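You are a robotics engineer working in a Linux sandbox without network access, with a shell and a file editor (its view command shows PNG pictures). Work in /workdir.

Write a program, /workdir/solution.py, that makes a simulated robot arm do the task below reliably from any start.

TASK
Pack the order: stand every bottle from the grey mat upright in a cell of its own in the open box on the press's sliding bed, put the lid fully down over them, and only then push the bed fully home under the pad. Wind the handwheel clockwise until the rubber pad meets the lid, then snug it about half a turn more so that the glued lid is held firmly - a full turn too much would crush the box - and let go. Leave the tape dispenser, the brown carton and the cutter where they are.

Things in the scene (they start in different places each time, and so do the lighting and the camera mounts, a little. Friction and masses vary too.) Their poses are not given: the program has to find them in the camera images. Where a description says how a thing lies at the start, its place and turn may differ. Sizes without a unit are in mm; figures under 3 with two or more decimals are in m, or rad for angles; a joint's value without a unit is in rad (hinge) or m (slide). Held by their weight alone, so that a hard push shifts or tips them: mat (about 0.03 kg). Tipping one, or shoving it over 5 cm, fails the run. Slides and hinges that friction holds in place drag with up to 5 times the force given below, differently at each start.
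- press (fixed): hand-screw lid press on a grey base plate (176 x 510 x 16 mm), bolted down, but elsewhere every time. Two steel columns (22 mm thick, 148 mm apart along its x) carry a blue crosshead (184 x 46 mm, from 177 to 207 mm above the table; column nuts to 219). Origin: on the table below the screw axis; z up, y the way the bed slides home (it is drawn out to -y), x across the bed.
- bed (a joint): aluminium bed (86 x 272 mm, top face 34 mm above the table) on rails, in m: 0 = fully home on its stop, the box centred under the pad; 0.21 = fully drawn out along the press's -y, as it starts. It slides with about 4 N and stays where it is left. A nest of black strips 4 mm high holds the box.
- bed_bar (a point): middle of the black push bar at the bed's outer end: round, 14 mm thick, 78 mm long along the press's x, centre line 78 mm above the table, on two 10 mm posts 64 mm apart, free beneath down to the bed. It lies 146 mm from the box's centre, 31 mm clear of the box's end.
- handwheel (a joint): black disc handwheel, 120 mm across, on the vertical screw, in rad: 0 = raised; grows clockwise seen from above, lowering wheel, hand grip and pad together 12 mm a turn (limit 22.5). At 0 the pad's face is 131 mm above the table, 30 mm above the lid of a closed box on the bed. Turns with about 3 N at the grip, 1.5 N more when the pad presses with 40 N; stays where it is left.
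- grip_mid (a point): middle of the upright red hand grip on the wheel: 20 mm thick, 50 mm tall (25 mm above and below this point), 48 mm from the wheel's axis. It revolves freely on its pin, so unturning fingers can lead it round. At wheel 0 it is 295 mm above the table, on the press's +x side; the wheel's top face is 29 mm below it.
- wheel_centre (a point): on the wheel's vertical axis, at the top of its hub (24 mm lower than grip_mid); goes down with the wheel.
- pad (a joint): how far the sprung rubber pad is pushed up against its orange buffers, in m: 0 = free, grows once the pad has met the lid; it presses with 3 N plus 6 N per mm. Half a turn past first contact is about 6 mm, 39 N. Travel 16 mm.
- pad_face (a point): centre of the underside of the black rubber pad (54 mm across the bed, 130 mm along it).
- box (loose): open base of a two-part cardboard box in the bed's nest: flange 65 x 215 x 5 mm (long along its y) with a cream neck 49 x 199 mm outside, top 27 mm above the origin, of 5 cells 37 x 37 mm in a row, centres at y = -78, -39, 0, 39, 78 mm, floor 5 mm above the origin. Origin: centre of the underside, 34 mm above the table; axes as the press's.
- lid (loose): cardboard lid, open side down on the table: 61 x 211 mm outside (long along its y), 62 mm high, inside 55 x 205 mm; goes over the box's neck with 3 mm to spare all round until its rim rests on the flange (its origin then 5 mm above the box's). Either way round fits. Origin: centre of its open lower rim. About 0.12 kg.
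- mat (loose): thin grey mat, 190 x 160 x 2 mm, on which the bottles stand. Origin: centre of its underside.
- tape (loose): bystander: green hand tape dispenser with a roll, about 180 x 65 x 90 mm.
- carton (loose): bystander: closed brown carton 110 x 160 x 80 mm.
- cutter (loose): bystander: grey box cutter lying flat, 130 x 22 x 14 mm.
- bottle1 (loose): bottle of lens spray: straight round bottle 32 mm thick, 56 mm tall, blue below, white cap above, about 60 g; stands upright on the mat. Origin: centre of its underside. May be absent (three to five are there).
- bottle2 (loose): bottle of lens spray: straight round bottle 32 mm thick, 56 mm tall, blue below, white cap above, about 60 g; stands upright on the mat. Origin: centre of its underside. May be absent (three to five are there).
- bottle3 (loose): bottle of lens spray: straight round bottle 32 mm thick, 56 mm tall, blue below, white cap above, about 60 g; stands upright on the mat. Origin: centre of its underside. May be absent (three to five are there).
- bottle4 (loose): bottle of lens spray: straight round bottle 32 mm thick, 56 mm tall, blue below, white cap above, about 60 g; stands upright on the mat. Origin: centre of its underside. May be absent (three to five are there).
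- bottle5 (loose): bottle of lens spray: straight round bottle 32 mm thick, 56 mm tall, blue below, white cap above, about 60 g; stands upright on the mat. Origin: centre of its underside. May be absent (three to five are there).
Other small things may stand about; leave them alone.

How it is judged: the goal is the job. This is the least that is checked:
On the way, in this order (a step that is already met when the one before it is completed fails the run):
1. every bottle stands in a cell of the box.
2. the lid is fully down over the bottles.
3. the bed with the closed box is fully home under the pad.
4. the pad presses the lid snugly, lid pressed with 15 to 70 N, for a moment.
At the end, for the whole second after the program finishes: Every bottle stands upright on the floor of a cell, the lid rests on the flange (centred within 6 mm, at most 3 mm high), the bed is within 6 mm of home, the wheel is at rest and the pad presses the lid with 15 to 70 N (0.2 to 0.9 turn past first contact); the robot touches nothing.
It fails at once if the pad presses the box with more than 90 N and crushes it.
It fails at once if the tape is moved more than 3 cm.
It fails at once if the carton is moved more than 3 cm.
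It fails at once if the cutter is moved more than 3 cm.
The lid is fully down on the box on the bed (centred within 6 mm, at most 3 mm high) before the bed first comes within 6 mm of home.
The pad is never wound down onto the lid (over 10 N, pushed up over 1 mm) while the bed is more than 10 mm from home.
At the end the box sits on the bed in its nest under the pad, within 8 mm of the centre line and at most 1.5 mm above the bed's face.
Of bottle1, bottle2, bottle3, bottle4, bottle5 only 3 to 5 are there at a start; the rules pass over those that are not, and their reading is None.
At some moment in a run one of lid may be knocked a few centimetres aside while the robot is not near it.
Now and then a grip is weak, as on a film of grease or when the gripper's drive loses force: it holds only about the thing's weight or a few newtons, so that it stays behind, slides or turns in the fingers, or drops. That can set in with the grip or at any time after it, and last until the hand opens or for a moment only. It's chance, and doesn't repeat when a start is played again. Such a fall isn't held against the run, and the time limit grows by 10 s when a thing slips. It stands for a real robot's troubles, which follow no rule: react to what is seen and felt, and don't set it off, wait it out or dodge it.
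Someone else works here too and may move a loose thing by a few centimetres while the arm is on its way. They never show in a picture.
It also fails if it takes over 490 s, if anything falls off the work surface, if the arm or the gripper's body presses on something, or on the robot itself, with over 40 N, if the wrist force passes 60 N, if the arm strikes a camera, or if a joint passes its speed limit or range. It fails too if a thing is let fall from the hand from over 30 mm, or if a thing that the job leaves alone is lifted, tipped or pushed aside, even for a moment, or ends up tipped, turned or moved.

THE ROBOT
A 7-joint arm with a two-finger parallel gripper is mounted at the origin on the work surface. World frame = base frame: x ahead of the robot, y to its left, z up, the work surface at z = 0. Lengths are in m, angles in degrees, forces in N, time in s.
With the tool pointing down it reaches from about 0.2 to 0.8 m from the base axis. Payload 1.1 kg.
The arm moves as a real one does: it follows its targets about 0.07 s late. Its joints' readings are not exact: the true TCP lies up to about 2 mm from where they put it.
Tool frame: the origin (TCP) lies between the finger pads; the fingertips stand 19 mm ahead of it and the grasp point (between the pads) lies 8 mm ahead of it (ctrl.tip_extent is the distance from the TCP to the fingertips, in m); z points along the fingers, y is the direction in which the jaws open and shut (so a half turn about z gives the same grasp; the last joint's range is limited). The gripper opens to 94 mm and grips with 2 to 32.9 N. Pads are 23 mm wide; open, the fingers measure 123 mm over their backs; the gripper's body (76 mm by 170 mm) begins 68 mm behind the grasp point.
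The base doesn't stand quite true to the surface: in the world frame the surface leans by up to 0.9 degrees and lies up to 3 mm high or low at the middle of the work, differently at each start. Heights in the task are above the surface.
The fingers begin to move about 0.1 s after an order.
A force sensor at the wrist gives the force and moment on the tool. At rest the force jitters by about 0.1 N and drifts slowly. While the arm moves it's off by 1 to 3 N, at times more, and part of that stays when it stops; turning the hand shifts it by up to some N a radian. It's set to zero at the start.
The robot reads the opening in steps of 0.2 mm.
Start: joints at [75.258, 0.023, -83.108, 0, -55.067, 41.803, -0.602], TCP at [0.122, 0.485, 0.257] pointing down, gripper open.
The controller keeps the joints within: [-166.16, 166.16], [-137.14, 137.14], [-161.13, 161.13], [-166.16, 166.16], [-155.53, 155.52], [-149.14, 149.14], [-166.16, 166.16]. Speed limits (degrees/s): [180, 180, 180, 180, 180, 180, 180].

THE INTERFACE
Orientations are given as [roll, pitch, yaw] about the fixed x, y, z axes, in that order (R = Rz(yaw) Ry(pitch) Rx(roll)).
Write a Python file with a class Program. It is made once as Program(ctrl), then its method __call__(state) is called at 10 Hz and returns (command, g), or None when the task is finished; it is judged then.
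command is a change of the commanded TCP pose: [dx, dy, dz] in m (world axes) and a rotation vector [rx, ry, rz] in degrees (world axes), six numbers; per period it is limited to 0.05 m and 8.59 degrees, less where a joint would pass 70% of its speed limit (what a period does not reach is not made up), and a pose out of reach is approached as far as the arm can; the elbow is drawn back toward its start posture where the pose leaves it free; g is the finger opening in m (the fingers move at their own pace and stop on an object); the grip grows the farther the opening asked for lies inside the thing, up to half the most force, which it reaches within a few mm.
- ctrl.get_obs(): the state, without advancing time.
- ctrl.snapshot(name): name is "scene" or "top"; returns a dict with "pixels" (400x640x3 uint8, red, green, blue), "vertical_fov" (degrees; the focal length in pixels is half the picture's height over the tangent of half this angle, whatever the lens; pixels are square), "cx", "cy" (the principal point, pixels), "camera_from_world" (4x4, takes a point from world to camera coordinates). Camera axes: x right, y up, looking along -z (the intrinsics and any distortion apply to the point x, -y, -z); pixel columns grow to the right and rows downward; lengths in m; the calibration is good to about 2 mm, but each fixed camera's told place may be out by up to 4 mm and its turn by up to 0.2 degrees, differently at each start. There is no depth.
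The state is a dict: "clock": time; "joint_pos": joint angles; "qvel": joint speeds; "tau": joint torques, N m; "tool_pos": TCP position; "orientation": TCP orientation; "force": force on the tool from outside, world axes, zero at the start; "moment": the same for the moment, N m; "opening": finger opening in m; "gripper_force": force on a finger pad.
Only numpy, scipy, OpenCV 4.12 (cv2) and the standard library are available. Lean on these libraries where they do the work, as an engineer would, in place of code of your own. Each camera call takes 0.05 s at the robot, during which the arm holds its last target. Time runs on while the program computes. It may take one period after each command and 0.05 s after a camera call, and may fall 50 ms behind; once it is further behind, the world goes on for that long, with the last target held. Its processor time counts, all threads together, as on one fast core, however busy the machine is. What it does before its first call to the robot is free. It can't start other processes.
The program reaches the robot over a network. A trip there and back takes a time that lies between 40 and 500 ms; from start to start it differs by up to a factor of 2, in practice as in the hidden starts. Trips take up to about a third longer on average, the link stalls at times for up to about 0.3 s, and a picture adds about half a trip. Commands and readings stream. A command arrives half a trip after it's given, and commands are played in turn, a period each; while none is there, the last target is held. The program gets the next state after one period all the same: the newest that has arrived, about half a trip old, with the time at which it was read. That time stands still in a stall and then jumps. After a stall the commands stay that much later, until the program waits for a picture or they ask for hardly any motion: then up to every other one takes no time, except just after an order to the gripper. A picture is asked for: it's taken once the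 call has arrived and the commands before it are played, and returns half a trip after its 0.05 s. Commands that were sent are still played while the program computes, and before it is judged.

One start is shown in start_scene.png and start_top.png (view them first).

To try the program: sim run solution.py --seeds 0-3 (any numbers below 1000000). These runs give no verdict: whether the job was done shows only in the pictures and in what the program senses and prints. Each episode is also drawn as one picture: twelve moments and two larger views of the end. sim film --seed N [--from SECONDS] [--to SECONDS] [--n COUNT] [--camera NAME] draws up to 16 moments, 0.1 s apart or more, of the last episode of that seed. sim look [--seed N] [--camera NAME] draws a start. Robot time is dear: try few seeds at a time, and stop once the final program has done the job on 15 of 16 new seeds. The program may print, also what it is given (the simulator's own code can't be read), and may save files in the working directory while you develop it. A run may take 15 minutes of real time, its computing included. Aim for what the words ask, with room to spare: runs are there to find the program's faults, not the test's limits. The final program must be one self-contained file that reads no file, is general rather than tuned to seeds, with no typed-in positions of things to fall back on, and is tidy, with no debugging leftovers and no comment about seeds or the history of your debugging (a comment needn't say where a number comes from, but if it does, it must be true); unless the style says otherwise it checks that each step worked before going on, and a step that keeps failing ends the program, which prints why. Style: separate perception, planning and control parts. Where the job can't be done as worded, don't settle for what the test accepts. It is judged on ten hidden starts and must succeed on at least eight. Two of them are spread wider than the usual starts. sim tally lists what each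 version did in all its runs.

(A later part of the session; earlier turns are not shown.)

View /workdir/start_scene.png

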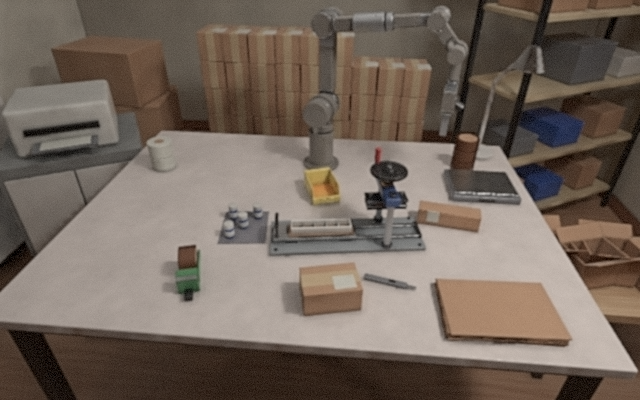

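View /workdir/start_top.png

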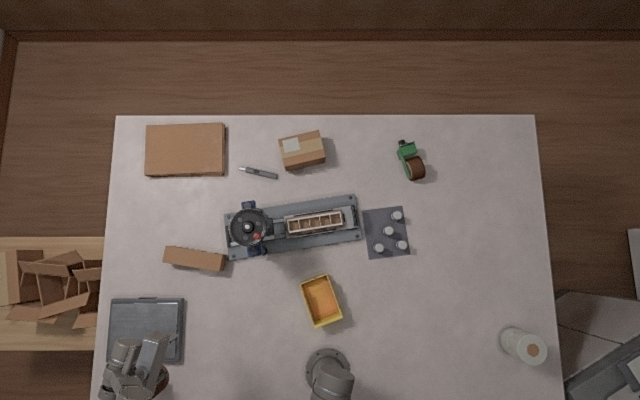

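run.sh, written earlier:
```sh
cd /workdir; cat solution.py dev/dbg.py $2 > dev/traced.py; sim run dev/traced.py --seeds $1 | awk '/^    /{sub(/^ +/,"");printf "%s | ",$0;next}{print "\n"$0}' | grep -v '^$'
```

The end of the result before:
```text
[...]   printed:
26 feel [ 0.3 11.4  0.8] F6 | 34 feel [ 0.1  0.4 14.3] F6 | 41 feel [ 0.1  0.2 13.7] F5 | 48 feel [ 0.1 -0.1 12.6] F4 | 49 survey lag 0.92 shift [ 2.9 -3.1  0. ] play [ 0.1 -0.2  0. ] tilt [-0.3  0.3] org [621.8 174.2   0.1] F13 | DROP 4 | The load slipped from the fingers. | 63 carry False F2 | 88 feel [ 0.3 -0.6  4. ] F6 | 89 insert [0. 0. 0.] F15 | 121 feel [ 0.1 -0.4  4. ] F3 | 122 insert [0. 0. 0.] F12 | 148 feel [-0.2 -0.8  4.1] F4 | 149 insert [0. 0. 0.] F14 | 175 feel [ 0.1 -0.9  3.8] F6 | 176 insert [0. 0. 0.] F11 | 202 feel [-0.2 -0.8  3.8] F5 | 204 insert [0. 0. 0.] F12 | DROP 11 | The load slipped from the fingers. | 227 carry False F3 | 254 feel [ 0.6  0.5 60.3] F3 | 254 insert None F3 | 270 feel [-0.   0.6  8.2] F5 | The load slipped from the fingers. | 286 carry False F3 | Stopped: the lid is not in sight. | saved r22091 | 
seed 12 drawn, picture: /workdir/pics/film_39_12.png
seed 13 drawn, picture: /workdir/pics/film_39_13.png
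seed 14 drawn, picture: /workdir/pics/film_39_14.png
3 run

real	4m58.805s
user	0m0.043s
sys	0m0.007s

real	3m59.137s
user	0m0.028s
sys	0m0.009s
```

```bash
cd /workdir; cat > dev/t9.py <<'E'
import pickle,sys,cv2,numpy as np
o=[]
for a in sys.argv[1:]:
    f,ks=a.split(':');L,P,G=pickle.load(open(f'data/{f}.pkl','rb'))
    I=[i for i,p in enumerate(P) if p[1]=='top' and i>3 and P[i-1][1]=='scene'];print(f,[round(P[i][0]) for i in I])
    for k in ks.split(','):
        i=I[int(k)];m=np.hstack([P[i][2]['pixels'][160:330,110:470],P[i-1][2]['pixels'][120:290,160:520]])[...,::-1].copy();cv2.putText(m,'%s %d'%(f,P[i][0]),(2,10),0,.35,(0,0,255));o.append(m)
cv2.imwrite('pics/a.png',cv2.resize(np.vstack(o),None,fx=2,fy=2,interpolation=cv2.INTER_CUBIC))
E
python3 dev/t9.py r51773:-3,-1 r22091:-6,-1 r30582:1,2; python3 dev/lg.py r30582 76 86 5
```

View /workdir/pics/a.png

```text
r51773 [54, 70, 108, 137, 166, 195, 224, 252, 260, 264, 284, 291]
r22091 [54, 67, 94, 100, 127, 154, 181, 208, 214, 218, 232, 235, 275, 289, 296]
r30582 [46, 59, 90, 123, 125, 128, 155, 179, 203, 209, 231, 239, 242, 252, 255]
76.1 [ -92.8 -613.6  183. ] [ -83.1 -595.5  186.7] [-0.9  1.   0.1] [-0.1  0.  -0.3] 44 55.8 16.4
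76.6 [ -92.8 -613.6  133.5] [ -91.8 -610.7  186.2] [-0.   0.3  0.2] [-0.2  0.1 -0.3] 44 55.8 16.4
77.1 [ -92.8 -613.6   46.4] [ -91.2 -615.5  158.3] [-1.3  0.3  0.6] [ 0.   0.1 -0.3] 44 55.8 16.4
77.5 [ -92.8 -613.6   42.5] [ -93.1 -613.6   70.6] [ 0.3 -0.2 -1.7] [ 0.   0.  -0.1] 44 55.8 16.4
78.1 [ -92.8 -613.6   42.5] [ -92.8 -613.4   42.4] [-0.   0.4 -0.3] [ 0.1 -0.1 -0.1] 44 55.8 16.4
78.6 [ -92.8 -613.6   40.8] [ -92.7 -613.4   42.4] [-0.3  0.2 -0.4] [ 0.  0. -0.] 44 55.8 16.4
79.1 [ -92.8 -613.6   38. ] [ -92.  -614.2   42.5] [-0.4  0.4 -0.8] [ 0.1 -0.1 -0.2] 44 55.8 16.4
79.6 [ -92.8 -613.6   35.2] [ -92.1 -614.1   40.4] [-0.1  0.1 -0.5] [-0.  -0.  -0.1] 44 55.8 16.4
80.1 [ -92.8 -613.6   32.3] [ -92.5 -613.6   36. ] [-0.1  0.4 -0.7] [-0.   0.2 -0.2] 44 55.8 16.4
80.6 [ -92.8 -613.6   29.5] [ -92.9 -613.9   33.2] [ 0.1  0.3 -0.6] [ 0.1  0.1 -0. ] 44 55.8 16.4
81.1 [ -92.8 -613.6   26.7] [ -92.9 -614.    30.5] [-0.1  0.1 -0.6] [ 0.1  0.  -0.1] 44 55.8 16.4
81.6 [ -92.8 -613.6   23.9] [ -92.9 -614.    27.5] [-0.   0.3 -0.4] [-0.1  0.  -0.2] 44 55.8 16.4
82.1 [ -92.8 -613.6   21. ] [ -92.7 -614.2   25.3] [-0.7  0.5  2.4] [ 0.6  1.3 -0. ] 44 55.8 16.4
82.6 [ -92.8 -613.6   25.1] [ -92.7 -614.1   22. ] [-0.1 -0.3  2.4] [-0.3 -0.4 -0.1] 44 55.8 16.5
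83.0 [ -92.8 -613.6   24.5] [ -94.4 -612.4   22.2] [-0.6  0.5 -0.3] [ 0.1 -0.2 -0.2] 44 55.8 16.4
83.6 [ -92.8 -613.6   21.7] [ -93.7 -613.    24.4] [-0.2  0.5 -0.4] [-0.1 -0.1 -0.1] 44 55.8 16.5
84.1 [ -92.8 -613.6   19.5] [ -92.9 -613.9   24.9] [-0.2  0.1 -0.6] [ 0.1 -0.   0.1] 44 55.8 16.4
84.6 [ -92.8 -613.6   19.5] [ -92.1 -614.7   21.6] [-0.5  0.7  2.1] [ 0.8  0.4 -0.1] 44 55.8 16.5
85.1 [ -92.8 -613.6   19.5] [ -92.  -614.9   21.2] [-0.5  0.8  2.2] [ 1.3  0.7 -0.2] 44 55.8 16.4
85.6 [ -92.8 -613.6   19.5] [ -92.1 -614.7   20.4] [ 0.4 -0.3  2.8] [-1.  -1.1 -0.2] 76 55.8 16.7
```

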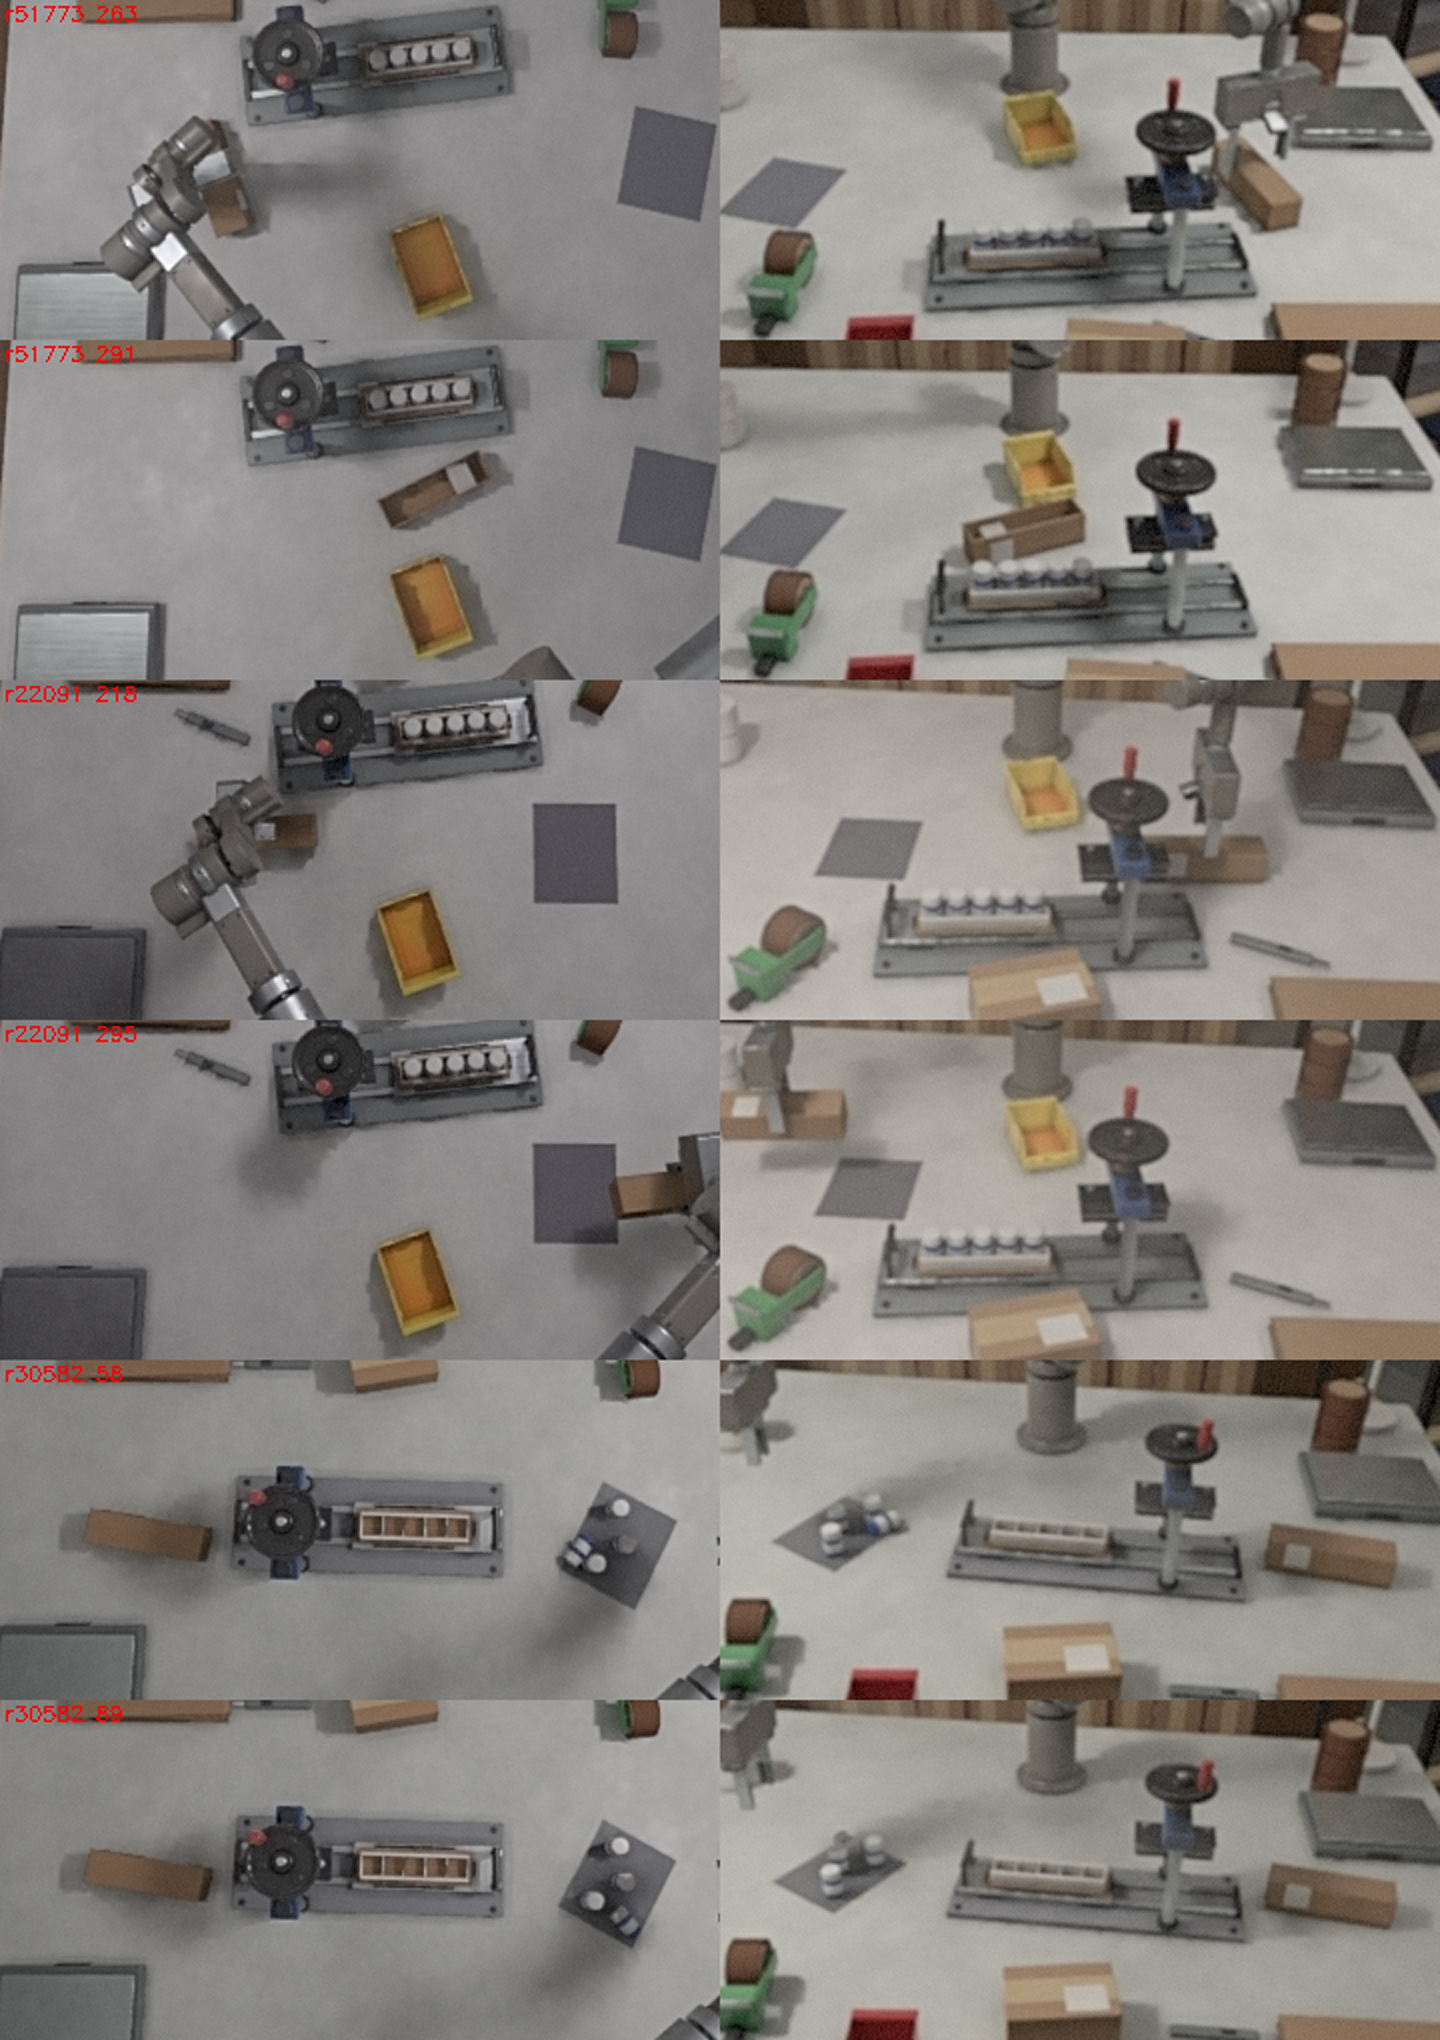

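```bash
cd /workdir; python3 dev/lg.py r22091 241 245 4;python3 dev/lg.py r22091 283.5 287 2; python3 dev/t9.py r22091:-5,-3 r30582:3; cat > dev/t10.py <<'E'
import pickle,sys,glob
sys.path.insert(0,'.')
from solution import *
def sc(view,mat,k):
    lattice=placed(mat,grid(*(np.arange(-h - 0.02, h + 0.02, 0.002) for h in MAT_HALF), .058));step=.002
    plan=cv2.GaussianBlur(np.log(view.sample(view.grey, lattice).clip(0) + 10)+k*view.sample(view.warmth,lattice).clip(-.1,.05),(0,0),.8)
    ring=lambda r:np.array([ndimage.shift(plan, -ray[:2] * r / step, order=1, mode="nearest") for ray in circle(16)])
    s=np.minimum(plan, ring(0.011).min(0)) - np.median(ring(0.021), 0)
    return np.sort(s[(s==ndimage.maximum_filter(s,21))&(support_height(lattice)<.03)])[::-1]
for f in sorted(glob.glob('data/r*.pkl')):
    L,P,G=pickle.load(open(f,'rb'));F=Frame(*G['frame']);r=[];V=[View(p[2],F,G['shift']['top']) for i,p in enumerate(P) if p[1]=='top' and (i==0 or P[i-1][1]=='scene')][:8]
    print(f,[len(find_bottles(v,G['mat'])) for v in V],end=' ')
    for k in(0,2,4):
        a=np.concatenate([sc(v,G['mat'],k) for v in V]);t=.15+k*.02;print('k%d %.2f/%.2f'%(k,a[a>t].min(),a[a<=t].max()),end=' ')
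    print()
E
python3 dev/t10.py
```

View /workdir/pics/a.png

```text
241.0 [-122.1  170.4   46. ] [-121.7  170.2   67.1] [-0.4  0.1  0. ] [0.2 0.  0. ] 69 81.0 0.0
241.4 [-122.1  170.4   46. ] [-122.1  169.9   48.2] [-0.1  0.3  0.2] [ 0.1 -0.1 -0. ] 49 81.0 0.0
241.8 [-122.1  170.4   46. ] [-122.   170.    46.3] [-0.2 -0.  -0.2] [ 0.1 -0.1 -0. ] 49 70.5 0.0
242.1 [-122.1  170.4   46. ] [-121.8  170.1   46.3] [ 0.3 -0.2  0. ] [-0.1 -1.4 -0. ] 49 61.4 8.1
242.5 [-122.1  170.4   46. ] [-121.8  170.1   46.3] [ 0.2  0.1 -0.3] [ 0.  -1.  -0.1] 49 60.4 16.4
243.1 [-122.1  170.4   75.8] [-121.8  169.9   46.3] [-0.5  0.2 -0.4] [0.6 0.  0.1] 49 60.4 16.4
243.3 [-122.1  170.4  146.5] [-121.7  169.9   46.3] [-0.4  0.4 -0.3] [0.6 0.2 0.1] 49 60.4 16.4
243.8 [-136.6  170.4  161. ] [-123.   168.9   76. ] [-0.8 -0.4 -2.2] [ 0.2  0.  -0. ] 49 60.4 16.4
244.3 [-200.5  170.4  161. ] [-120.6  169.4  152.6] [ 0.3 -0.6 -0.6] [ 0.3 -0.1 -0.1] 49 60.4 16.4
244.7 [-215.   155.6  161. ] [-141.2  170.8  164.2] [ 0.3  1.8 -0.6] [ 0.1 -0.1  0.1] 49 60.4 16.4
283.5 [-123.   171.6   46. ] [-122.7  171.    54.7] [ 0.4  0.2 -0.4] [ 0.2 -0.1 -0.1] 61 81.0 0.0
283.7 [-123.   171.6   46. ] [-122.9  171.3   48.3] [ 0.2 -0.7 -0.3] [0.2 0.  0. ] 49 81.0 0.0
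283.9 [-123.   171.6   46. ] [-122.8  171.4   46.4] [-0.3  0.3  0.1] [ 0.2  0.  -0.1] 49 75.6 0.0
284.2 [-123.   171.6   46. ] [-122.8  171.4   46.4] [-0.2  0.4 -0.1] [ 0.2  0.1 -0.1] 49 67.5 0.0
284.3 [-123.   171.6   46. ] [-122.8  171.4   46.4] [0.2 0.2 0. ] [ 0.1 -0.7 -0. ] 49 61.6 0.6
284.5 [-123.   171.6   46. ] [-122.6  171.5   46.4] [ 0.1  0.4 -0.5] [ 0.  -0.8 -0. ] 49 60.4 16.5
284.7 [-123.   171.6   46. ] [-122.7  171.4   46.4] [ 0.   0.4 -0.4] [ 0.  -0.9 -0.1] 49 60.4 16.5
284.8 [-123.   171.6   46. ] [-122.7  171.4   46.4] [ 0.1  0.6 -0.6] [ 0.1 -0.9 -0.1] 49 60.4 16.5
285.1 [-123.   171.6   60.5] [-122.7  171.5   46.4] [ 0.1  0.4 -0.5] [ 0.1 -1.  -0.2] 49 60.4 16.5
285.4 [-123.   171.6   94. ] [-122.7  171.5   46.4] [ 0.1  0.4 -0.4] [ 0.1 -0.8 -0. ] 49 60.4 16.5
285.5 [-123.   171.6  131.2] [-122.7  171.4   46.4] [ 0.1  0.5 -0.3] [ 0.1 -0.8 -0. ] 49 60.4 16.5
285.7 [-123.   171.6  157.1] [-122.7  171.4   46.4] [ 0.1  0.5 -0.5] [-0.  -0.8 -0.1] 49 60.4 16.5
285.9 [-126.9  171.6  161. ] [-125.2  170.    65.3] [ 0.4 -0.6 -2.4] [ 0.2  1.1 -0.1] 49 59.2 16.6
286.1 [-126.9  171.6  163. ] [-122.6  171.    96.4] [ 0.  -0.8 -2.1] [ 0.2 -0.2  0.1] 49 57.2 17.1
286.3 [-129.5  187.1  168.5] [-122.4  172.2  140.2] [ 0.6  0.  -1.6] [ 0.1 -0.1 -0.2] 49 57.2 17.1
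286.4 [-136.2  226.3  182.6] [-122.3  172.3  154.3] [-0.1  1.  -0.3] [ 0.3 -0.1  0. ] 49 57.2 17.1
286.6 [-145.1  278.8  201.5] [-122.8  172.1  162.8] [ 0.3  0.6 -1.7] [-0.1 -0.1 -0.2] 49 57.2 17.2
286.9 [-154.4  333.9  221.3] [-125.7  172.6  165.4] [-0.  -0.8 -2.1] [-0.2 -0.4  0. ] 49 57.2 17.1
r22091 [54, 67, 94, 100, 127, 154, 181, 208, 214, 218, 232, 235, 275, 289, 296]
r30582 [46, 59, 90, 123, 125, 128, 155, 179, 203, 209, 231, 239, 242, 252, 255]
data/r13592.pkl [4, 4, 4, 3, 2, 1, 0, 0] k0 0.57/0.05 k2 0.64/0.03 k4 0.70/0.03 
data/r21549.pkl [4, 4, 3, 2, 1, 0] k0 0.28/0.09 k2 0.75/0.18 k4 0.78/0.10 
data/r22091.pkl [5, 5, 5, 4, 4, 3, 2, 1] k0 0.61/0.06 k2 0.66/0.07 k4 0.71/0.08 
data/r24310.pkl [3, 3, 2, 1, 0, 0, 0] k0 0.33/0.11 k2 0.38/0.11 k4 0.44/0.11 
data/r30582.pkl [4, 3, 2, 2, 3, 3, 4, 2] k0 0.17/0.11 k2 0.22/0.16 k4 0.31/0.22 
data/r36929.pkl [3, 3, 2, 1, 0, 0, 0] k0 0.62/0.08 k2 0.61/0.05 k4 0.61/0.03 
data/r42380.pkl [4, 4, 3, 2, 1, 0, 0, 0] k0 0.51/0.04 k2 0.51/0.02 k4 0.55/0.02 
data/r43468.pkl [4, 4, 3, 2, 1, 1, 0, 0] k0 0.56/0.10 k2 0.60/0.10 k4 0.65/0.11 
data/r46411.pkl [3, 3, 2, 1, 0, 0, 0] k0 0.54/0.06 k2 0.57/0.04 k4 0.61/0.02 
data/r48381.pkl [4, 4, 4, 3, 2, 1, 0, 0] k0 0.19/0.13 k2 0.25/0.10 k4 0.29/0.11 
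data/r51773.pkl [5, 5, 4, 5, 4, 3, 2, 1] k0 0.44/0.07 k2 0.52/0.04 k4 0.59/0.03 
data/r56073.pkl [4, 4, 3, 4, 3, 2, 1, 0] k0 0.44/0.08 k2 0.48/0.06 k4 0.51/0.03 
data/r58893.pkl [5, 5, 4, 3, 2, 1, 1, 0] k0 0.45/0.05 k2 0.48/0.05 k4 0.54/0.04 
data/r61498.pkl [5, 5, 4, 5, 4, 3, 2, 1] k0 0.47/0.06 k2 0.53/0.06 k4 0.58/0.06 
data/r9134.pkl [3, 3, 2, 2, 3, 2, 1, 0] k0 0.47/0.12 k2 0.58/0.18 k4 0.67/0.21
```

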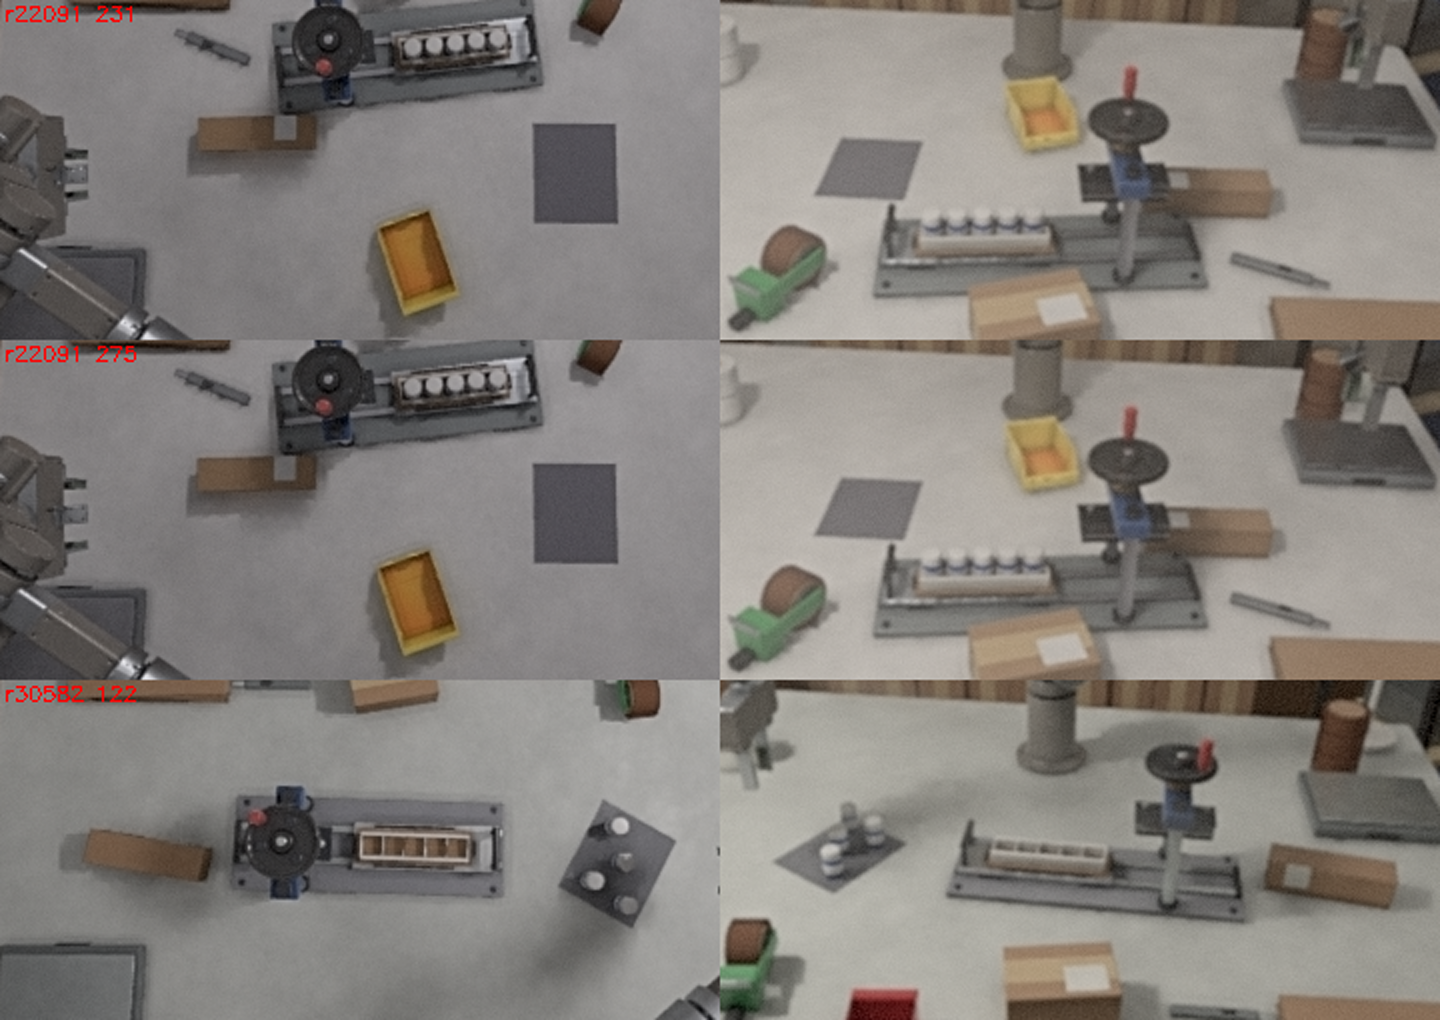

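```bash
cd /workdir; PYTHONPATH=dev python3 - <<'E'
from ed import *
rep('''        self.eye = frame.from_world(mount[:3, 3]) + shift
''','''        self.eye = frame.from_world(mount[:3, 3]) + shift
        self.frame = frame

    def work_area(self, step, z):
        """A lattice that spans well beyond the arm's reach, and which of its points are within it."""
        x, y, _ = self.frame.from_world(0.45 * X)
        lattice = grid(x + np.arange(-0.6, 0.6, step), y + np.arange(-0.9, 0.9, step), z)
        world = self.frame.to_world(lattice)
        return lattice, (world[..., 0] > 0.15) & (np.linalg.norm(world[..., :2], axis=-1) < 0.82)
''')
rep("def search_shape(plan, lattice, template, radius):","def search_shape(plan, lattice, allowed, template, radius):")
rep("""        _, score, _, (j, i) = cv2.minMaxLoc(cv2.filter2D(plan, -1, kernel, borderType=cv2.BORDER_CONSTANT))""",
"""        _, score, _, (j, i) = cv2.minMaxLoc(cv2.filter2D(plan, -1, kernel), allowed.astype(np.uint8))""")
rep("    plan = plan - np.median(plan)\n","")
rep("lattice = grid(np.arange(0.15, 0.9, 0.003), np.arange(-0.55, 0.55, 0.003), NECK_TOP)","lattice, in_reach = view.work_area(0.003, NECK_TOP)")
rep("search_shape(plan / np.median(plan), lattice, neck","search_shape(plan / np.median(plan), lattice, in_reach, neck")
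cut("    lattice = grid(np.arange(-0.4, 0.35, 0.005)","    if score < 0.15:",'''    lattice, in_reach = view.work_area(0.005, MAT_TOP)
    warmth = view.sample(view.warmth, lattice)
    plan = -np.log(view.sample(view.grey, lattice).clip(1)) - 3 * warmth.clip(-0.1, 0)
    plan[over_plate(lattice, 0.01) | (np.abs(warmth) > 0.25)] = np.median(plan)
    allowed = in_reach & (lattice[..., 1] < 0)
    spot, score = search_shape(plan, lattice, allowed, patch_template(MAT_HALF, 0.003), 0.15)
''')
rep("a dark, cool rectangle beside the press","a dark, cool rectangle on the press's loading side")
rep("lattice = grid(np.arange(-0.5, 0.35, 0.005), np.arange(-0.55, 0.65, 0.005), LID_HEIGHT / 2)","lattice, in_reach = view.work_area(0.005, LID_HEIGHT / 2)")
rep("search_shape(brown, lattice,","search_shape(brown, lattice, in_reach,")
rep("lattice = grid(np.arange(-0.36, 0.33, 0.003), np.arange(-0.85, 0.2, 0.003), BOTTLE_RADIUS)","lattice, in_reach = view.work_area(0.003, BOTTLE_RADIUS)")
rep("< -0.25) & ~crosshead","< -0.25) & in_reach & ~crosshead")
rep("    plan = cv2.GaussianBlur(np.log(view.sample(view.grey, lattice).clip(0) + 10), (0, 0), 0.8)\n",
'''    warmth = view.sample(view.warmth, lattice)      # tells a shaded cap from the bluish mat
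    plan = np.log(view.sample(view.grey, lattice).clip(0) + 10) + 4 * warmth.clip(-0.1, 0.05)
    plan = cv2.GaussianBlur(plan, (0, 0), 0.8)
''')
rep("(np.abs(view.sample(view.warmth, lattice)) < 0.15) & (support","(np.abs(warmth) < 0.15) & (support")
rep('''    def holds(self, width):
        return abs(self.state["opening"] - width) < 0.003''','''    def holds(self, width, tolerance=0.008):
        return abs(self.state["opening"] - width) < tolerance''')
rep("return self.holds(width) and","return self.holds(width, 0.003) and")
rep("missed = not self.holds(width)","missed = not self.holds(width, 0.003)")
rep("self.lid_home, 0.19, yaw","self.lid_home, 0.17, yaw")
rep('raise Failure("the lid is not in sight")\n\n    def feel_lid','raise Failure("the lid is not in sight, or has turned over")\n\n    def feel_lid')
save()
E
python3 dev/t1.py | cut -d']' -f2-; python3 dev/t5.py data/r*.pkl data/dropA.pkl| grep pkl
cat > dev/fz.py <<'E'
import sys;sys.path.insert(0,'.')
from solution import *
from collections import Counter
rs=np.random.RandomState(0);C=Counter()
for i in range(250):
    F=Frame(np.array([rs.uniform(.40,.70),rs.uniform(.05,.33),0]),turn(rs.uniform(-.3,.3)));pl=Planner(F,rs.uniform(0,6.28))
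    while 1:
        l=F.from_world([rs.uniform(.28,.58),rs.uniform(.2,.58),0]);l[2]=rs.uniform(-1.57,1.57)
        if not over_plate(placed(l,pl.LID),0.002).any():break
    try:T=pl.lid_transfer(l,0,BOX_Y*Y,BOX_FLOOR)
    except Failure as e:C['fail']+=1;print(l.round(3),F.to_world(l*[1,1,0]).round(2));continue
    C['pitch',abs(T.pick.pitch)]+=1;C['over']+=max(p.pos[2] for p in T.path)>.3
    P=[T.pick]+T.path;m=min(pl.clearance(a.toward(b,u)) for a,b in zip(P,P[1:]) for u in np.linspace(0,1,12))
    if m<.012:print('tight',m,l,T.pick.pitch,max(p.pos[2] for p in T.path))
print(C)
E
python3 dev/fz.py
```

```text
 0 [0.24, 0.67, 0.99] 3 0 [-0.083  0.335 -0.251] 5.52 yaw 4.46 pitch 0.00 4 0.16 t 0.85 0.07
 1 [0.26, 0.61, 0.99] 5 0 [-0.062  0.244 -0.27 ] 2.44 yaw 4.44 pitch 0.00 4 0.16 t 0.85 0.08
 2 [0.21, 0.7, 0.96] 4 0 [-0.079  0.248  0.106] 4.33 yaw 1.68 pitch 0.00 4 0.16 t 0.84 0.09
 3 [0.29, 0.64, 0.98] 3 0 [ 0.052  0.287 -0.735] 3.80 yaw 3.98 pitch 0.00 4 0.16 t 0.84 0.07
 4 [0.22, 0.64, 0.98] 4 0 [-0.089  0.283 -1.57 ] 3.74 yaw 3.14 pitch 0.00 4 0.16 t 0.89 0.10
 5 [0.3, 0.54, 0.99] 4 0 [-0.191  0.153 -0.813] 2.62 yaw 3.90 pitch 0.00 4 0.16 t 0.88 0.07
 6 [0.24, 0.47, 0.99] 3 0 [-0.184  0.2   -0.824] 3.84 yaw 3.89 pitch 0.00 4 0.16 t 0.89 0.06
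 7 [0.26, 0.72, 0.99] 4 0 [-0.195  0.338  0.095] 5.86 yaw 1.67 pitch 0.00 4 0.16 t 0.89 0.09
 8 [0.26, 0.65, 0.98] 3 0 [-0.194  0.037  0.294] 4.47 yaw 1.86 pitch 0.00 4 0.16 t 0.89 0.08
 9 [0.24, 0.56, 0.97] 4 0 [-0.177  0.116  0.244] 5.52 yaw 1.81 pitch 0.00 4 0.16 t 0.91 0.09
 10 [0.24, 0.58, 0.98] 4 0 [-0.167  0.259 -0.394] 0.80 yaw 4.32 pitch 0.00 4 0.16 t 0.88 0.07
 11 [0.25, 0.59, 0.99] 4 0 [-0.048  0.249 -0.134] 5.48 yaw 4.58 pitch 0.00 4 0.16 t 0.84 0.08
 12 [0.23, 0.62, 0.99] 5 0 [-0.178  0.071  0.509] 1.92 yaw 2.08 pitch 0.00 4 0.16 t 0.88 0.08
 13 [0.2, 0.55, 0.98] 5 0 [-0.169  0.262 -1.319] 3.18 yaw 3.39 pitch 0.00 4 0.16 t 0.84 0.08
 14 [0.23, 0.7, 1.0] 5 0 [-0.168  0.224 -0.033] 3.32 yaw 1.54 pitch 0.00 4 0.16 t 0.80 0.09
 15 [0.19, 0.51, 0.97] 5 0 [-0.088  0.239  0.194] 0.91 yaw 1.76 pitch 0.00 4 0.16 t 0.79 0.08
 16 [0.23, 0.61, 1.0] 5 0 [-0.008  0.249  0.195] 5.06 yaw 1.77 pitch 0.00 4 0.16 t 0.81 0.11
 17 [0.23, 0.57, 0.97] 4 0 [-0.265  0.141 -0.538] 2.23 yaw 4.17 pitch 0.00 4 0.16 t 0.81 0.07
 18 [0.25, 0.72, 0.96] 5 0 [-0.083  0.237  0.043] 2.90 yaw 1.61 pitch 0.00 4 0.16 t 0.79 0.11
 19 [0.24, 0.64, 0.98] 5 0 [-0.074  0.243 -0.83 ] 2.86 yaw 3.88 pitch 0.00 4 0.16 t 0.81 0.09
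data/r13592.pkl ['4/2/0/0', '4/2/0/0', '3/2/0/1', '2/1/0/2', '1/1/0/3', '0/0/0/4', '0/0/0/4', '0/0/0/4', '0/0/0/4', '0/0/0/4'] 0.02 0.10
data/r21549.pkl ['4/4/0/0', '3/3/1/1', '2/2/2/1', '1/1/3/1', '0/0/4/1'] 0.05 0.14
data/r22091.pkl ['5/5/0/0', '5/5/0/0', '4/4/0/1', '4/4/0/1', '3/3/0/2', '2/2/0/3', '1/1/0/4', '0/0/0/5', '0/0/0/5', '0/0/0/5', '0/0/0/5', '0/0/0/5', '0/0/0/5', '0/0/0/5', '0/0/0/5'] 0.02 0.12
data/r24310.pkl ['3/3/0/0', '2/2/0/1', '1/1/0/2', '0/0/0/3', '0/0/0/3', '0/0/0/3'] 0.02 0.09
data/r30582.pkl ['4/4/0/0', '3/2/1/0', '3/3/1/0', '3/2/0/0', '3/2/0/0', '4/4/0/0', '3/3/0/1', '2/2/0/2', '1/1/0/3', '1/1/0/3', '0/0/0/4', '0/0/0/4', '0/0/0/4', '0/0/0/4', '0/0/0/4'] 0.02 0.08
data/r36929.pkl ['3/3/0/0', '2/2/0/1', '1/1/0/2', '0/0/0/3', '0/0/0/3', '0/0/0/3'] 0.02 0.08
data/r42380.pkl ['4/4/0/0', '3/3/0/1', '2/2/0/2', '1/1/0/3', '0/0/0/4', '0/0/0/4', '0/0/0/4'] 0.02 0.10
data/r43468.pkl ['4/4/0/0', '3/3/0/1', '2/2/0/2', '1/1/0/3', '1/1/0/3', '0/0/0/4', '0/0/0/4', '0/0/0/4'] 0.03 0.09
data/r46411.pkl ['3/2/0/0', '2/1/0/1', '1/1/0/2', '0/0/0/3', '0/0/0/3', '0/0/0/3'] 0.02 0.10
data/r48381.pkl ['4/4/0/0', '4/4/0/0', '3/3/0/1', '2/2/0/2', '1/1/0/3', '0/0/0/4', '0/0/0/4', '0/0/0/4'] 0.02 0.09
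data/r51773.pkl ['5/5/0/0', '4/4/1/0', '5/5/0/0', '4/4/0/1', '3/3/0/2', '2/2/0/3', '1/1/0/4', '0/0/0/5', '0/0/0/5', '0/0/0/5', '0/0/0/5', '0/0/0/5'] 0.02 0.10
data/r56073.pkl ['4/3/0/0', '3/3/1/0', '4/4/0/0', '3/3/0/1', '2/2/0/2', '1/1/0/3', '0/0/0/4', '0/0/0/4', '0/0/0/4', '0/0/0/4'] 0.02 0.09
data/r58893.pkl ['5/5/0/0', '4/4/1/0', '3/3/2/0', '2/2/3/0', '1/1/4/0', '1/1/4/0', '0/0/5/0'] 0.06 0.09
data/r61498.pkl ['5/5/0/0', '4/4/1/0', '5/5/0/0', '4/4/0/1', '3/3/0/2', '2/2/0/3', '1/1/0/4', '0/0/0/5', '0/0/0/5', '0/0/0/5', '0/0/0/5', '0/0/0/5'] 0.02 0.08
data/r9134.pkl ['3/2/0/0', '2/1/0/1', '2/1/1/0', '3/2/0/0', '2/2/0/1', '1/1/0/2', '0/0/0/3', '0/0/0/3', '0/0/0/3', '0/0/0/3', '0/0/0/3', '0/0/0/3'] 0.02 0.09
data/dropA.pkl ['5/5/0/0', '4/4/1/0', '3/3/2/0', '2/2/3/0', '1/1/4/0', '1/1/4/0', '0/0/5/0'] 0.05 0.09
[-0.137  0.008 -0.131] [0.56 0.29 0.  ]
Counter({('pitch', 0): 242, 'over': np.int64(33), ('pitch', 0.3): 4, ('pitch', 0.55): 3, 'fail': 1})
Traceback (most recent call last):
  File "/workdir/dev/t5.py", line 18, in <module>
    Q=c+np.array([[-28,-16,0],[28,-16,0],[33,0,0],[28,16,0],[-28,16,0]])/1e3@turn(h).T
                                                                             ~~~~^^^
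  File "/workdir/solution.py", line 43, in turn
    return np.array([[c, -s, 0.0], [s, c, 0.0], [0.0, 0.0, 1.0]])
           ~~~~~~~~^^^^^^^^^^^^^^^^^^^^^^^^^^^^^^^^^^^^^^^^^^^^^^
ValueError: setting an array element with a sequence. The requested array has an inhomogeneous shape after 2 dimensions. The detected shape was (3, 3) + inhomogeneous part.
```

```bash
cd /workdir; PYTHONPATH=dev python3 - <<'E'
from ed import *
rep("(0.55, 0.045, 0.014)):","(0.55, 0.045, 0.014),\n                                   (0, 0.065, 0.016), (0.3, 0.065, 0.017)):")
rep("                        options.append((min(room, 0.022) - cost - effort, room, pick, place))\n","                        if room > 0.008:\n                            options.append((min(room, 0.022) - cost - effort, pick, place))\n")
rep('''        _, room, pick, place = max(options, key=lambda option: option[0], default=(0, 0, None, None))
        if room < 0.008:
            raise Failure("there is no room to grasp the lid")
''','''        if not options:
            raise Failure("there is no room to grasp the lid")
        _, pick, place = max(options, key=lambda option: option[0])
''')
rep("def fit_cap(view, top):","def fit_cap(view, image, top):")
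rep("profiles = view.sample(view.grey, top","profiles = view.sample(image, top")
rep('''    caps = [fit_cap(view, top + support_height(top) * Z) for top in lattice[peaks]]
''','''    caps = [first_of(fit_cap(view, image, top + support_height(top) * Z) for image in (view.grey, whiteness))
            for top in lattice[peaks]]
''')
cut("    warmth = view.sample(view.warmth, lattice)      # tells","\n    def ring",'''    # Warmth tells a shaded cap from the bluish mat.
    whiteness = np.log(view.grey + 10) + 4 * view.warmth.clip(-0.1, 0.05)
    plan = cv2.GaussianBlur(view.sample(whiteness, lattice), (0, 0), 0.8)
''')
rep("(np.abs(warmth) < 0.15) & (support","(np.abs(view.sample(view.warmth, lattice)) < 0.15) & (support")
cut("def first_of","class Planner","")
rep("def turn(yaw):",'''def first_of(results):
    return next((result for result in results if result is not None), None)


def turn(yaw):''')
save()
E
python3 dev/t5.py data/r30582.pkl data/r9134.pkl data/r58893.pkl data/r21549.pkl; python3 dev/fz.py
cat > dev/odd.py <<'E'

def _none(self):
    return;yield
Job.pack_bottles=_none
def _stop(self):
    raise Failure('end of test');yield
Job.push_bed=_stop
_oi=Job.insert;_k=[0]
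def _ins(self,seat,width):
    _k[0]+=1
    if _k[0]>1: return (yield from _oi(self,seat,width))
    yield from self.arm.move(seat.shifted(-.008*Y+.025*Z));yield from self.arm.fingers(.081);return 0*X
Job.insert=_ins
E
cp solution.py dev/keep.py; sed -i 's/((0, 0, 0), (0.3, 0, 0.004)/((0.55, 0.045, -0.01), (0.3, 0, 0.004)/; s/for route in routes:/for route in routes[:1]:/' solution.py; bash dev/run.sh 15-16 dev/odd.py; cp dev/keep.py solution.py
```

```text
data/r30582.pkl ['4/4/0/0', '3/2/1/0', '3/3/1/0', '4/3/0/0', '3/2/0/0', '4/4/0/0', '3/3/0/1', '2/2/0/2', '1/1/0/3', '1/1/0/3', '0/0/0/4', '0/0/0/4', '0/0/0/4', '0/0/0/4', '0/0/0/4'] 0.02 0.09
data/r9134.pkl ['3/2/0/0', '2/1/0/1', '2/1/1/0', '3/2/0/0', '2/2/0/1', '1/1/0/2', '0/0/0/3', '0/0/0/3', '0/0/0/3', '0/0/0/3', '0/0/0/3', '0/0/0/3'] 0.02 0.12
data/r58893.pkl ['5/5/0/0', '4/4/1/0', '3/3/2/0', '2/2/3/0', '1/1/4/0', '1/1/4/0', '0/0/5/0'] 0.06 0.11
data/r21549.pkl ['4/4/0/0', '3/3/1/1', '2/2/2/1', '1/1/3/1', '0/0/4/1'] 0.05 0.19
Counter({('pitch', 0): 243, 'over': np.int64(33), ('pitch', 0.3): 4, ('pitch', 0.55): 3})
seed 15: ran (194.27 s, 1.75 s of it while the program computed)
  peaks (forces smoothed over 0.04 s; joint_speed as a share of its limit): {'wrist_N': 20.62, 'joint_speed': 0.45}; upsets: ['lid knocked at 31.6 s']
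  printed:
25 feel [-0.  10.9  0.9] F6 | 34 feel [0.1 0.6 8. ] F10 | 43 feel [0.1 0.4 8.2] F7 | 50 feel [ 0.2  0.3 10.2] F12 | 51 survey lag 0.86 shift [ 3.2 -3.3 -0. ] play [ 0.3 -0.5 -0. ] tilt [-0.  -0.7] org [566.9 180.   -0.4] F21 | 84 feel [ 0.4 -0.3 55.5] F9 | 109 feel [ 0.8  0.4 54.5] F6 | Taking the lid off the press. | 145 feel [0.1 0.8 8.9] F5 | 182 feel [0.1 0.5 4.5] F4 | 183 insert [0. 0. 0.] F17 | 192 feel [ 0.2  0.1 43. ] F9 | Stopped: end of test. | saved r50024 | 
seed 16: ran (116.45 s, 1.83 s of it while the program computed)
  peaks (forces smoothed over 0.04 s; joint_speed as a share of its limit): {'wrist_N': 17.94, 'joint_speed': 0.43}; upsets: ['lid was moved 20 mm at 54.4 s']
  printed:
26 feel [ 0.1 18.1  0.8] F7 | 33 feel [-0.4  0.6 16.6] F7 | 39 feel [ 0.6  0.4 17.3] F7 | 45 feel [ 0.3 -0.  16.4] F5 | 45 survey lag 0.92 shift [4.4 3.  0. ] play [-0.2 -0.7 -0. ] tilt [0.3 0.3] org [457.3 175.    3.4] F18 | The lid has been moved. | 86 feel [ 0.4  0.2 55.1] F6 | 115 feel [ 0.6  0.1 43. ] F6 | Stopped: end of test. | saved r68928 | 
seed 15 drawn, picture: /workdir/pics/film_41_15.png
seed 16 drawn, picture: /workdir/pics/film_41_16.png
2 run
```

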